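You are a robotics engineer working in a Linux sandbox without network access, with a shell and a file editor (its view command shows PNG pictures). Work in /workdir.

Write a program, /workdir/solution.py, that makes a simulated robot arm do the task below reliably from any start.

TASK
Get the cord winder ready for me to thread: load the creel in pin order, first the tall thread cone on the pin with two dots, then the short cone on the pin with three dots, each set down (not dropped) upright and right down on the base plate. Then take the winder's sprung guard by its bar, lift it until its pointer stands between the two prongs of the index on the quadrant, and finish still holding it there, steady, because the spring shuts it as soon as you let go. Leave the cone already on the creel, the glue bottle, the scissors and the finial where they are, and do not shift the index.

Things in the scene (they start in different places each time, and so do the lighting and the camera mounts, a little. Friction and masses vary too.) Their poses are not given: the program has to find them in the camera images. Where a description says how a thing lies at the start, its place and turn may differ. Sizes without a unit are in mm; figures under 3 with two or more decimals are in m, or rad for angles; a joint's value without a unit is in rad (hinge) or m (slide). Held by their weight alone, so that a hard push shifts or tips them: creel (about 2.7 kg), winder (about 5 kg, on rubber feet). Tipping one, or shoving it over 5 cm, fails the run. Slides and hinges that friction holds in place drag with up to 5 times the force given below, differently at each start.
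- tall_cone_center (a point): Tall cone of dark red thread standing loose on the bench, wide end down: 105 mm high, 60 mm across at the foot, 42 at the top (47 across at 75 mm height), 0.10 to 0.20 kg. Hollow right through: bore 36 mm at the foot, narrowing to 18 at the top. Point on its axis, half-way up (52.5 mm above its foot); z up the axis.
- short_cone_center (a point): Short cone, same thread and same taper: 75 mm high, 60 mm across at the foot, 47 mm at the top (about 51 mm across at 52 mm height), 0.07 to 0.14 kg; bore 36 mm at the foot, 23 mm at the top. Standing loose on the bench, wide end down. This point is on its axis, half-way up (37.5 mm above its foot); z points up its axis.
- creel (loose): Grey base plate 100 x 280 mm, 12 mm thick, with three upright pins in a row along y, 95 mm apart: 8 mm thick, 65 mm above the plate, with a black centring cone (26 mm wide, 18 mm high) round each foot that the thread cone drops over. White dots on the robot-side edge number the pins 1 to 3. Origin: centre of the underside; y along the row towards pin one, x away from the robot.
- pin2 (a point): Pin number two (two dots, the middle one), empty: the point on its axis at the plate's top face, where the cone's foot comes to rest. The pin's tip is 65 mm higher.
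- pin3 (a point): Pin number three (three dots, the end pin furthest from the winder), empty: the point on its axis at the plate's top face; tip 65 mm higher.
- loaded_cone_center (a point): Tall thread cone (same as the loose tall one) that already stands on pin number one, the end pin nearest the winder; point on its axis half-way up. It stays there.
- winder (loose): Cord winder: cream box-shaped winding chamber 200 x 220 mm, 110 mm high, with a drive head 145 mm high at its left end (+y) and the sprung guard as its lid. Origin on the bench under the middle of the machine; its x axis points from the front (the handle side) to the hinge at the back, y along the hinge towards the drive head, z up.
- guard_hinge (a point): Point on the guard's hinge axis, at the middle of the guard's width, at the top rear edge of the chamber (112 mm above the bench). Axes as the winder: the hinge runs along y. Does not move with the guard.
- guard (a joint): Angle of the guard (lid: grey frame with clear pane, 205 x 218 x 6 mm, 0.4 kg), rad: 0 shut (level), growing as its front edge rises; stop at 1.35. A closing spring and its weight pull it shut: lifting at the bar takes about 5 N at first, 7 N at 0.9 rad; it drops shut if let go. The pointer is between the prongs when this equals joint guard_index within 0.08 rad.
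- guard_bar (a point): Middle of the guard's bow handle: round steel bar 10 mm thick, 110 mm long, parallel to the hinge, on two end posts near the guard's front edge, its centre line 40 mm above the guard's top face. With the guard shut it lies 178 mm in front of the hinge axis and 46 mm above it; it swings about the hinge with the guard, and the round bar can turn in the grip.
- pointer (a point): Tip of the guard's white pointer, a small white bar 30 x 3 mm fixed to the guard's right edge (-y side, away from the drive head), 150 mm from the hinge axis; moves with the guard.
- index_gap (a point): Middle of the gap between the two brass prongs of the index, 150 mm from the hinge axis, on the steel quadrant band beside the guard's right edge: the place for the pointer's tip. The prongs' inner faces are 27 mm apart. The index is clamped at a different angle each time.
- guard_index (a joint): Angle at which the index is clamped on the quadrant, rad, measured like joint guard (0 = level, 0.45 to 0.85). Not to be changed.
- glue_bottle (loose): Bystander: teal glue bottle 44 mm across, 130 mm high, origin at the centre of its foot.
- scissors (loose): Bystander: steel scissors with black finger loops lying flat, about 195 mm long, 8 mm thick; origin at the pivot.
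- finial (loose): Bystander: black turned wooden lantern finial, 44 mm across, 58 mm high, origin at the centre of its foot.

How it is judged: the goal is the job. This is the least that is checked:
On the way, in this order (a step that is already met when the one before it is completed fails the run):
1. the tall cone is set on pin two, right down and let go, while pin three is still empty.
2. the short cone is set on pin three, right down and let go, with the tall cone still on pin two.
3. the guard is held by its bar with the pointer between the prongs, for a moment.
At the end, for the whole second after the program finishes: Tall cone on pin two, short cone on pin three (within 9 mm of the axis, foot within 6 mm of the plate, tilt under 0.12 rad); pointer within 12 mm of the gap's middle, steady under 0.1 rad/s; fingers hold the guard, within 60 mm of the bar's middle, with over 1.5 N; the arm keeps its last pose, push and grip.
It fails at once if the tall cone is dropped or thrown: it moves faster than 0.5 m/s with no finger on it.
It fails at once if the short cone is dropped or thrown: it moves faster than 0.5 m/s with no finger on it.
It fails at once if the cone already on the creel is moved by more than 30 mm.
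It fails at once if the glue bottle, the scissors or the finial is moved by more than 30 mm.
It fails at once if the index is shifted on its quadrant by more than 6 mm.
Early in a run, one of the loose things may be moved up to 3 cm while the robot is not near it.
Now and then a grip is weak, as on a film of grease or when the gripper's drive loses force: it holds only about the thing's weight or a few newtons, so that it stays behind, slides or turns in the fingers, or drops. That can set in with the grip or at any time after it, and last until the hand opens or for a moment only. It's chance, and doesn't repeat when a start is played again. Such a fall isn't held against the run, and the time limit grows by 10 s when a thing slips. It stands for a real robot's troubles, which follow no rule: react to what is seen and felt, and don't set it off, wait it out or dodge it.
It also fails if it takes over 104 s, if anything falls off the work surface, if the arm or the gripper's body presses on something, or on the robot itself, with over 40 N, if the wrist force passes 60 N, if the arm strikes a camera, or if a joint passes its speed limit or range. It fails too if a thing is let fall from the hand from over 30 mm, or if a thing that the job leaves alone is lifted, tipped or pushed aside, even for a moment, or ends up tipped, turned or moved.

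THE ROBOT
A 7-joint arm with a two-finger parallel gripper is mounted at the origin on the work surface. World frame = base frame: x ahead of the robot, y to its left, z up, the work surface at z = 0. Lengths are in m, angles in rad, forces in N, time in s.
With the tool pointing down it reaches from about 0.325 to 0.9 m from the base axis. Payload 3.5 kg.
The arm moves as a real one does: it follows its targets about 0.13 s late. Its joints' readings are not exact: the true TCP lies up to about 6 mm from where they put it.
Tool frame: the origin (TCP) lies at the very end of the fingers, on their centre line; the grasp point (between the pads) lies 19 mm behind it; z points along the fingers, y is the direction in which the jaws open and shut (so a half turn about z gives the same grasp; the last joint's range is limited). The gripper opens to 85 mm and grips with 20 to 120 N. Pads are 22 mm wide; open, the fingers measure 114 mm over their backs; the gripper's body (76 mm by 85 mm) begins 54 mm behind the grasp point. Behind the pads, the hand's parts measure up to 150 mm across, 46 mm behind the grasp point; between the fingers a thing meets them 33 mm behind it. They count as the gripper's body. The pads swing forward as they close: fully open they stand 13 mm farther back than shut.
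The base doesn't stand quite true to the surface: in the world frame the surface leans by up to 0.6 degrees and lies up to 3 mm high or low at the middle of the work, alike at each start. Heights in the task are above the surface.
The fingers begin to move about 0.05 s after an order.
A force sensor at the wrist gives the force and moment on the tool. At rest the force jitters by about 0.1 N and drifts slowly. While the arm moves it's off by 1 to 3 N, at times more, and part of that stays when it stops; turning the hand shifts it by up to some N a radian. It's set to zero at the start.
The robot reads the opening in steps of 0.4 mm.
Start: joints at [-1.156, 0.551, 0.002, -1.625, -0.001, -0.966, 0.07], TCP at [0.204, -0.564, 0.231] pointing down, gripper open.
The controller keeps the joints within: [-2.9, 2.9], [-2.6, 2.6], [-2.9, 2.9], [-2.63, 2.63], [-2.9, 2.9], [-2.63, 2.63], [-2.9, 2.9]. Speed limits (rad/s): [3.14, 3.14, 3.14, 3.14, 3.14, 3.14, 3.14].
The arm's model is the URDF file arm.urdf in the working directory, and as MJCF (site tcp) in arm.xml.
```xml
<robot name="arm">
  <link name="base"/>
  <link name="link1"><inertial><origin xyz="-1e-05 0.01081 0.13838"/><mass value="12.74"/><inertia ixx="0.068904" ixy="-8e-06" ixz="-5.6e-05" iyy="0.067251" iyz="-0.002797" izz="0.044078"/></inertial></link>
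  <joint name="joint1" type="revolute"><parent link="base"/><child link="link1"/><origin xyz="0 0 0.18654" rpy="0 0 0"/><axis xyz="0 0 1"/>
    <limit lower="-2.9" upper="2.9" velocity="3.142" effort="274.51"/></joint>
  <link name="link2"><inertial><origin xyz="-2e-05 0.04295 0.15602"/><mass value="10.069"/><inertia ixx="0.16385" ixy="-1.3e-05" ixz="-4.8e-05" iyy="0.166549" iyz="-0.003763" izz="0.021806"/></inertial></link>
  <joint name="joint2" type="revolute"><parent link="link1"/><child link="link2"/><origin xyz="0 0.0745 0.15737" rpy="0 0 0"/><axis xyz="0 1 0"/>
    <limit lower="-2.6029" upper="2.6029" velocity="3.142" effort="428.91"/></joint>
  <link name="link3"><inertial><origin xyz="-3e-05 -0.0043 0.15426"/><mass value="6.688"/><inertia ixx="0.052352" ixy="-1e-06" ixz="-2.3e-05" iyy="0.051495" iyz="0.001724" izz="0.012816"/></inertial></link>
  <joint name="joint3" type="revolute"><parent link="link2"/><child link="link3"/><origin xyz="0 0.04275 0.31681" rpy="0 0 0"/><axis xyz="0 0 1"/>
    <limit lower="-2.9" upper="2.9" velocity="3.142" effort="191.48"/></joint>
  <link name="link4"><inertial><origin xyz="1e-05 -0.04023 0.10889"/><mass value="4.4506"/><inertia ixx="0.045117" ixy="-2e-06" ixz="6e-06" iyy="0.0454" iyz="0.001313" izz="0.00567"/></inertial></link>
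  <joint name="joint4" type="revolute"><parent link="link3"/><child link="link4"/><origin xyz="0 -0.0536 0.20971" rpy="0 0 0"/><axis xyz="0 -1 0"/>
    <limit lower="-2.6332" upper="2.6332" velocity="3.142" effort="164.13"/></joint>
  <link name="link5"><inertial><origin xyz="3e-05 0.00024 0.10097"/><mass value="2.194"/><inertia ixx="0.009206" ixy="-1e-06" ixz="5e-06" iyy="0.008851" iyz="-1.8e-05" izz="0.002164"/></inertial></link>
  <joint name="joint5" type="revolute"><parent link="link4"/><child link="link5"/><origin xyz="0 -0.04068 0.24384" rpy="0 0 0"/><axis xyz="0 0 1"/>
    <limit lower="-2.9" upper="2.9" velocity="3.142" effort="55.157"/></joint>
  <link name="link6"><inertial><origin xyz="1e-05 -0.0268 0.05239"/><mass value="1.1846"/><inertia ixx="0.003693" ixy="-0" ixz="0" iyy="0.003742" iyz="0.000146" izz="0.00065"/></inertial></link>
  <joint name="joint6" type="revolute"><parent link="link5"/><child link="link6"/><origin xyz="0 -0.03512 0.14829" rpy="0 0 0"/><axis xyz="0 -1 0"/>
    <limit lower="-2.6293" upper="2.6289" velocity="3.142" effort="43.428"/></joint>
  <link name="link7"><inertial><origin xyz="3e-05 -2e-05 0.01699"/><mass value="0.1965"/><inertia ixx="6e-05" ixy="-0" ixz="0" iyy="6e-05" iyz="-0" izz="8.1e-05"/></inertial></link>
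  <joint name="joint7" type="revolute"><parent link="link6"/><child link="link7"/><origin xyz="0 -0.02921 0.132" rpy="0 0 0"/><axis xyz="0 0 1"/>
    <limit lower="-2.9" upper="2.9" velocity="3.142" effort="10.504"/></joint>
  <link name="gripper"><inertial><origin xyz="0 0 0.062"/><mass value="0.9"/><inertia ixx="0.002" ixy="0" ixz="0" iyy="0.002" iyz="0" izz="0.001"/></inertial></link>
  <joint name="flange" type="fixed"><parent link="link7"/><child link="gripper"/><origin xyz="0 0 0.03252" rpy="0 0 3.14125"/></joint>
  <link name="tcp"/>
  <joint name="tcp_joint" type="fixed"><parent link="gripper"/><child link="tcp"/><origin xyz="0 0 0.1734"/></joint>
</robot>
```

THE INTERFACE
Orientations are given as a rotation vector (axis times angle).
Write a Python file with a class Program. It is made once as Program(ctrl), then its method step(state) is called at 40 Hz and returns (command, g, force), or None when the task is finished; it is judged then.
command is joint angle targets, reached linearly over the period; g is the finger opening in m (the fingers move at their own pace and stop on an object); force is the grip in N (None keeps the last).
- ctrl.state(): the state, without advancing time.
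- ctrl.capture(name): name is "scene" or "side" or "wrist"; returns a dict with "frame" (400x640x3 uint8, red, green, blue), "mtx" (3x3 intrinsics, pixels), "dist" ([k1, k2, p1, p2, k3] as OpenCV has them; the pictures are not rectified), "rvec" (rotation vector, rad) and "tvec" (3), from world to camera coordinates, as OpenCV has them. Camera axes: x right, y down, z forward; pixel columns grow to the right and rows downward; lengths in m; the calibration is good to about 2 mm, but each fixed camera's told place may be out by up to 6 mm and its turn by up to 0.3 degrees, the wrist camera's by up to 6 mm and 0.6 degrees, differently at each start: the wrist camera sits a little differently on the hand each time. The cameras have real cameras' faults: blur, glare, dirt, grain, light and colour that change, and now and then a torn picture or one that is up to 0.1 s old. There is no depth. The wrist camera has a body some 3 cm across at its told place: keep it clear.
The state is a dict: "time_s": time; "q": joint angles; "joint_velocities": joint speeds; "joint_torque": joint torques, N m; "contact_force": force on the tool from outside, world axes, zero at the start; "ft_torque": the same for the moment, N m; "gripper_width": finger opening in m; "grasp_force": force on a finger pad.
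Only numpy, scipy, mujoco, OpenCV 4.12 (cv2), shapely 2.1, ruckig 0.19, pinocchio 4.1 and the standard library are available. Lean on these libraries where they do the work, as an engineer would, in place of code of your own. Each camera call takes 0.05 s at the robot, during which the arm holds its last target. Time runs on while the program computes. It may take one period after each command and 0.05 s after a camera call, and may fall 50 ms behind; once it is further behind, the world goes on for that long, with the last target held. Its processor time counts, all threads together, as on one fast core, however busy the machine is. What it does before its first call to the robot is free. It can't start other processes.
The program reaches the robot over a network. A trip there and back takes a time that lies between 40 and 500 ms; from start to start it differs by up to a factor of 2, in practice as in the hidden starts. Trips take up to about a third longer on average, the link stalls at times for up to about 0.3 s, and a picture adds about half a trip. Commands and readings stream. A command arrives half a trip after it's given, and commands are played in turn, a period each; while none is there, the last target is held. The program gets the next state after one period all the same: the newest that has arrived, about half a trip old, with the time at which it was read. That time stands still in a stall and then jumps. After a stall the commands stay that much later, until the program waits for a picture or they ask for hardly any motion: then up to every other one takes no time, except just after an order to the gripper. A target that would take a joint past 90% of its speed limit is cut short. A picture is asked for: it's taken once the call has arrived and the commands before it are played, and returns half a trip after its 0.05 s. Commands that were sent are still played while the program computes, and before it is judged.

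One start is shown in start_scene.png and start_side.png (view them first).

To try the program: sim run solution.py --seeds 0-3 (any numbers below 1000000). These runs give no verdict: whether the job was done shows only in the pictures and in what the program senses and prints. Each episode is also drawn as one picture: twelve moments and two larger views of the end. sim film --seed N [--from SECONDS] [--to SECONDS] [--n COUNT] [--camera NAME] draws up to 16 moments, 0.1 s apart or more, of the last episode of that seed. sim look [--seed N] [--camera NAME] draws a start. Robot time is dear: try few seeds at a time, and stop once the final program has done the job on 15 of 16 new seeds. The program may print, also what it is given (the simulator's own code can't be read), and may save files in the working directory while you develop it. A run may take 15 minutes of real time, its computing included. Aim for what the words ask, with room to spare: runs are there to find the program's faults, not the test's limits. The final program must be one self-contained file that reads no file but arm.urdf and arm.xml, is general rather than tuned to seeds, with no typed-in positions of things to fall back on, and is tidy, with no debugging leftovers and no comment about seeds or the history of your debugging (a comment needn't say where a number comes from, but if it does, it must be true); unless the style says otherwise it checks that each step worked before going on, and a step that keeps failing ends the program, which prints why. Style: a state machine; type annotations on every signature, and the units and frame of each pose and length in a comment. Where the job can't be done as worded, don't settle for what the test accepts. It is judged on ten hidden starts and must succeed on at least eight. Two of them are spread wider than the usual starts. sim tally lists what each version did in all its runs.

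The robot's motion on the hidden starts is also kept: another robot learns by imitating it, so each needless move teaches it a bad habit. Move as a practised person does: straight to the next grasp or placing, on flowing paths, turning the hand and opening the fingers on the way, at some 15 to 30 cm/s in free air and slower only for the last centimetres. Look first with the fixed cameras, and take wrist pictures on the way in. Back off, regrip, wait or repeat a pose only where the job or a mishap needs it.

View /workdir/start_scene.png

View /workdir/start_side.png

```bash
cd /workdir; ls -la; cat arm.xml; sim --help; sim run --help; sim look --help; sim film --help; nproc; python -V
```

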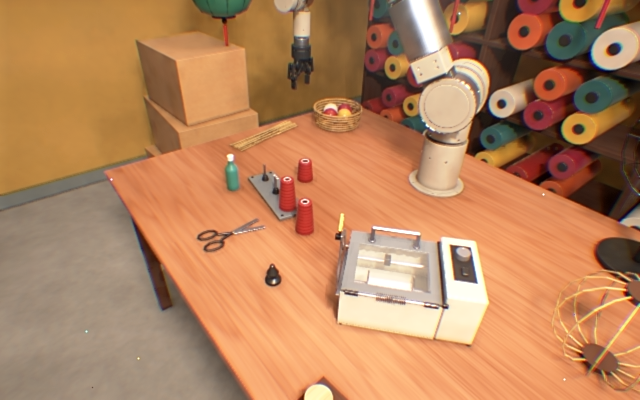

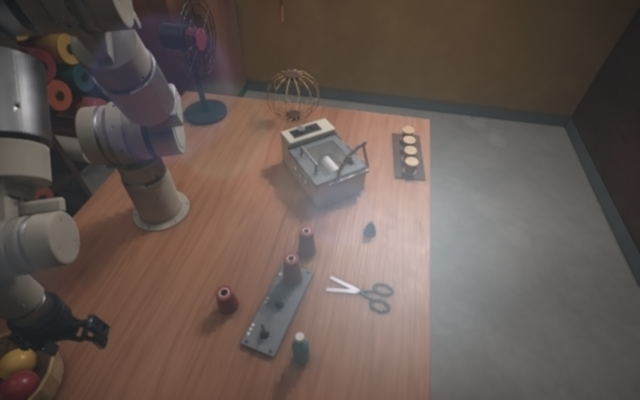

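```text
total 588
drwxr-xr-x  3 agent agent   4096 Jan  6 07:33 .
drwxr-xr-x 23 root  root    4096 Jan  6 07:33 ..
-rw-r--r--  1 agent agent   3490 Jan  1  1970 arm.urdf
-rw-r--r--  1 agent agent   2423 Jan  1  1970 arm.xml
drwxr-xr-x  2 agent agent   4096 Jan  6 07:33 pics
-rw-r--r--  1 agent agent 331556 Jan  1  1970 start_scene.png
-rw-r--r--  1 agent agent 247042 Jan  1  1970 start_side.png
<mujoco model="arm">
  <compiler angle="radian" eulerseq="XYZ"/>
  <worldbody>
    <body name="link1" pos="0 0 0.18654" euler="0 0 0">
      <joint name="joint1" axis="0 0 1" range="-2.9 2.9" armature="5.45"/>
      <inertial pos="-1e-05 0.01081 0.13838" mass="12.74" fullinertia="0.068904 0.067251 0.044078 -8e-06 -5.6e-05 -0.002797"/>
      <body name="link2" pos="0 0.0745 0.15737" euler="0 0 0">
        <joint name="joint2" axis="0 1 0" range="-2.6029 2.6029" armature="14.2"/>
        <inertial pos="-2e-05 0.04295 0.15602" mass="10.069" fullinertia="0.16385 0.166549 0.021806 -1.3e-05 -4.8e-05 -0.003763"/>
        <body name="link3" pos="0 0.04275 0.31681" euler="0 0 0">
          <joint name="joint3" axis="0 0 1" range="-2.9 2.9" armature="2.94"/>
          <inertial pos="-3e-05 -0.0043 0.15426" mass="6.688" fullinertia="0.052352 0.051495 0.012816 -1e-06 -2.3e-05 0.001724"/>
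          <body name="link4" pos="0 -0.0536 0.20971" euler="0 0 0">
            <joint name="joint4" axis="0 -1 0" range="-2.6332 2.6332" armature="2.82"/>
            <inertial pos="1e-05 -0.04023 0.10889" mass="4.4506" fullinertia="0.045117 0.0454 0.00567 -2e-06 6e-06 0.001313"/>
            <body name="link5" pos="0 -0.04068 0.24384" euler="0 0 0">
              <joint name="joint5" axis="0 0 1" range="-2.9 2.9" armature="0.513"/>
              <inertial pos="3e-05 0.00024 0.10097" mass="2.194" fullinertia="0.009206 0.008851 0.002164 -1e-06 5e-06 -1.8e-05"/>
              <body name="link6" pos="0 -0.03512 0.14829" euler="0 0 0">
                <joint name="joint6" axis="0 -1 0" range="-2.6293 2.6289" armature="0.218"/>
                <inertial pos="1e-05 -0.0268 0.05239" mass="1.1846" fullinertia="0.003693 0.003742 0.00065 -0 0 0.000146"/>
                <body name="link7" pos="0 -0.02921 0.132" euler="0 0 0">
                  <joint name="joint7" axis="0 0 1" range="-2.9 2.9" armature="0.0408"/>
                  <inertial pos="3e-05 -2e-05 0.01699" mass="0.1965" fullinertia="6e-05 6e-05 8.1e-05 -0 0 -0"/>
                  <body name="gripper" pos="0 0 0.03252" euler="0 0 3.14125">
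                    <inertial pos="0 0 0.062" mass="0.9" diaginertia="0.002 0.002 0.001"/>
                    <site name="tcp" pos="0 0 0.1734"/>
                  </body>
                </body>
              </body>
            </body>
          </body>
        </body>
      </body>
    </body>
  </worldbody>
</mujoco>usage: sim [-h] {run,look,film,tally} ...

positional arguments:
  {run,look,film,tally}

options:
  -h, --help            show this help message and exit
usage: sim run [-h] [--seeds SEEDS] [--film] program

positional arguments:
  program

options:
  -h, --help     show this help message and exit
  --seeds SEEDS
  --film
usage: sim look [-h] [--seed SEED] [--camera CAMERA]

options:
  -h, --help       show this help message and exit
  --seed SEED
  --camera CAMERA
usage: sim film [-h] [--seed SEED] [--from START] [--to STOP] [--n N]
                [--camera CAMERA]

options:
  -h, --help       show this help message and exit
  --seed SEED
  --from START
  --to STOP
  --n N
  --camera CAMERA
4
Python 3.13.15
```

```bash
cd /workdir; time sim look --seed 1; sim look --seed 1 --camera side; sim look --seed 1 --camera wrist; ls pics; sim tally; pip list 2>/dev/null
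```

```text
picture: /workdir/pics/look_1.png
picture: /workdir/pics/look_2.png
picture: /workdir/pics/look_3.png
look_1.png
look_2.png
look_3.png
no runs yet

real	0m13.891s
user	0m0.072s
sys	0m0.017s
```

View /workdir/pics/look_1.png

View /workdir/pics/look_2.png

View /workdir/pics/look_3.png

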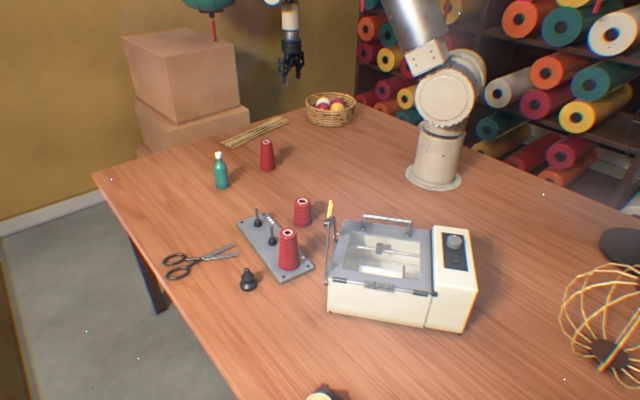

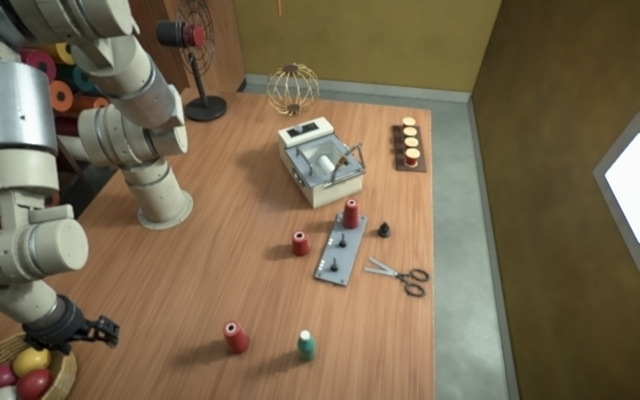

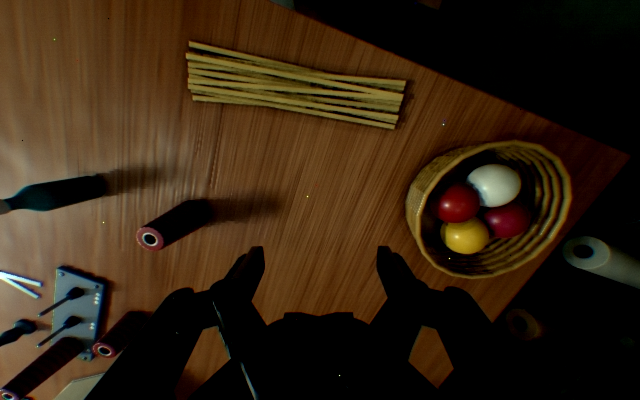

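```bash
cd /workdir; mkdir -p data dev; cat > dev/grab.py <<'E'
import pickle, time, os, numpy as np
class Program:
    def __init__(s, ctrl):
        s.c=ctrl; d={'state':ctrl.state()}
        for k in range(2):
            for n in ('scene','side','wrist'):
                d[n+str(k)]=ctrl.capture(n); print(n, ctrl.state()['time_s'])
        print(os.getcwd(), d['state'])
        pickle.dump(d,open('/workdir/data/start_%d.pkl'%(time.time()*1000),'wb'))
    def step(s,st): return None
E
time sim run dev/grab.py --seeds 0-0; ls data pics
```

```text
seed 0: ran (3.57 s)
  peaks (forces smoothed over 0.04 s; joint_speed as a share of its limit): {'wrist_N': 0.26, 'joint_speed': 0.0}
  printed:
    scene 0.25
    side 0.6167
    wrist 1.0417
    scene 1.425
    side 1.775
    wrist 2.125
    /workdir {'time_s': 0.0, 'q': array([-1.15628429e+00,  5.60171744e-01,  3.12275965e-03, -1.62455422e+00,
            2.86626558e-05, -9.65652448e-01,  7.03168234e-02]), 'joint_velocities': array([-0.0032079 , -0.00055384, -0.00219739,  0.00115217, -0.00018272,
            0.0012639 ,  0.00032219]), 'joint_torque': array([ 1.40858800e-01, -6.59819468e+01, -5.31374848e+00,  1.89547463e+01,
           -1.18519681e+00, -4.90161021e-02,  4.45971262e-03]), 'contact_force': array([0., 0., 0.]), 'ft_torque': array([-0.00206708, -0.00133706, -0.00310921]), 'grasp_force': 0.0, 'gripper_width': 0.085557}
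1 run
data:
start_1799220918360.pkl

pics:
look_1.png
look_2.png
look_3.png

real	0m33.174s
user	0m0.076s
sys	0m0.017s
```

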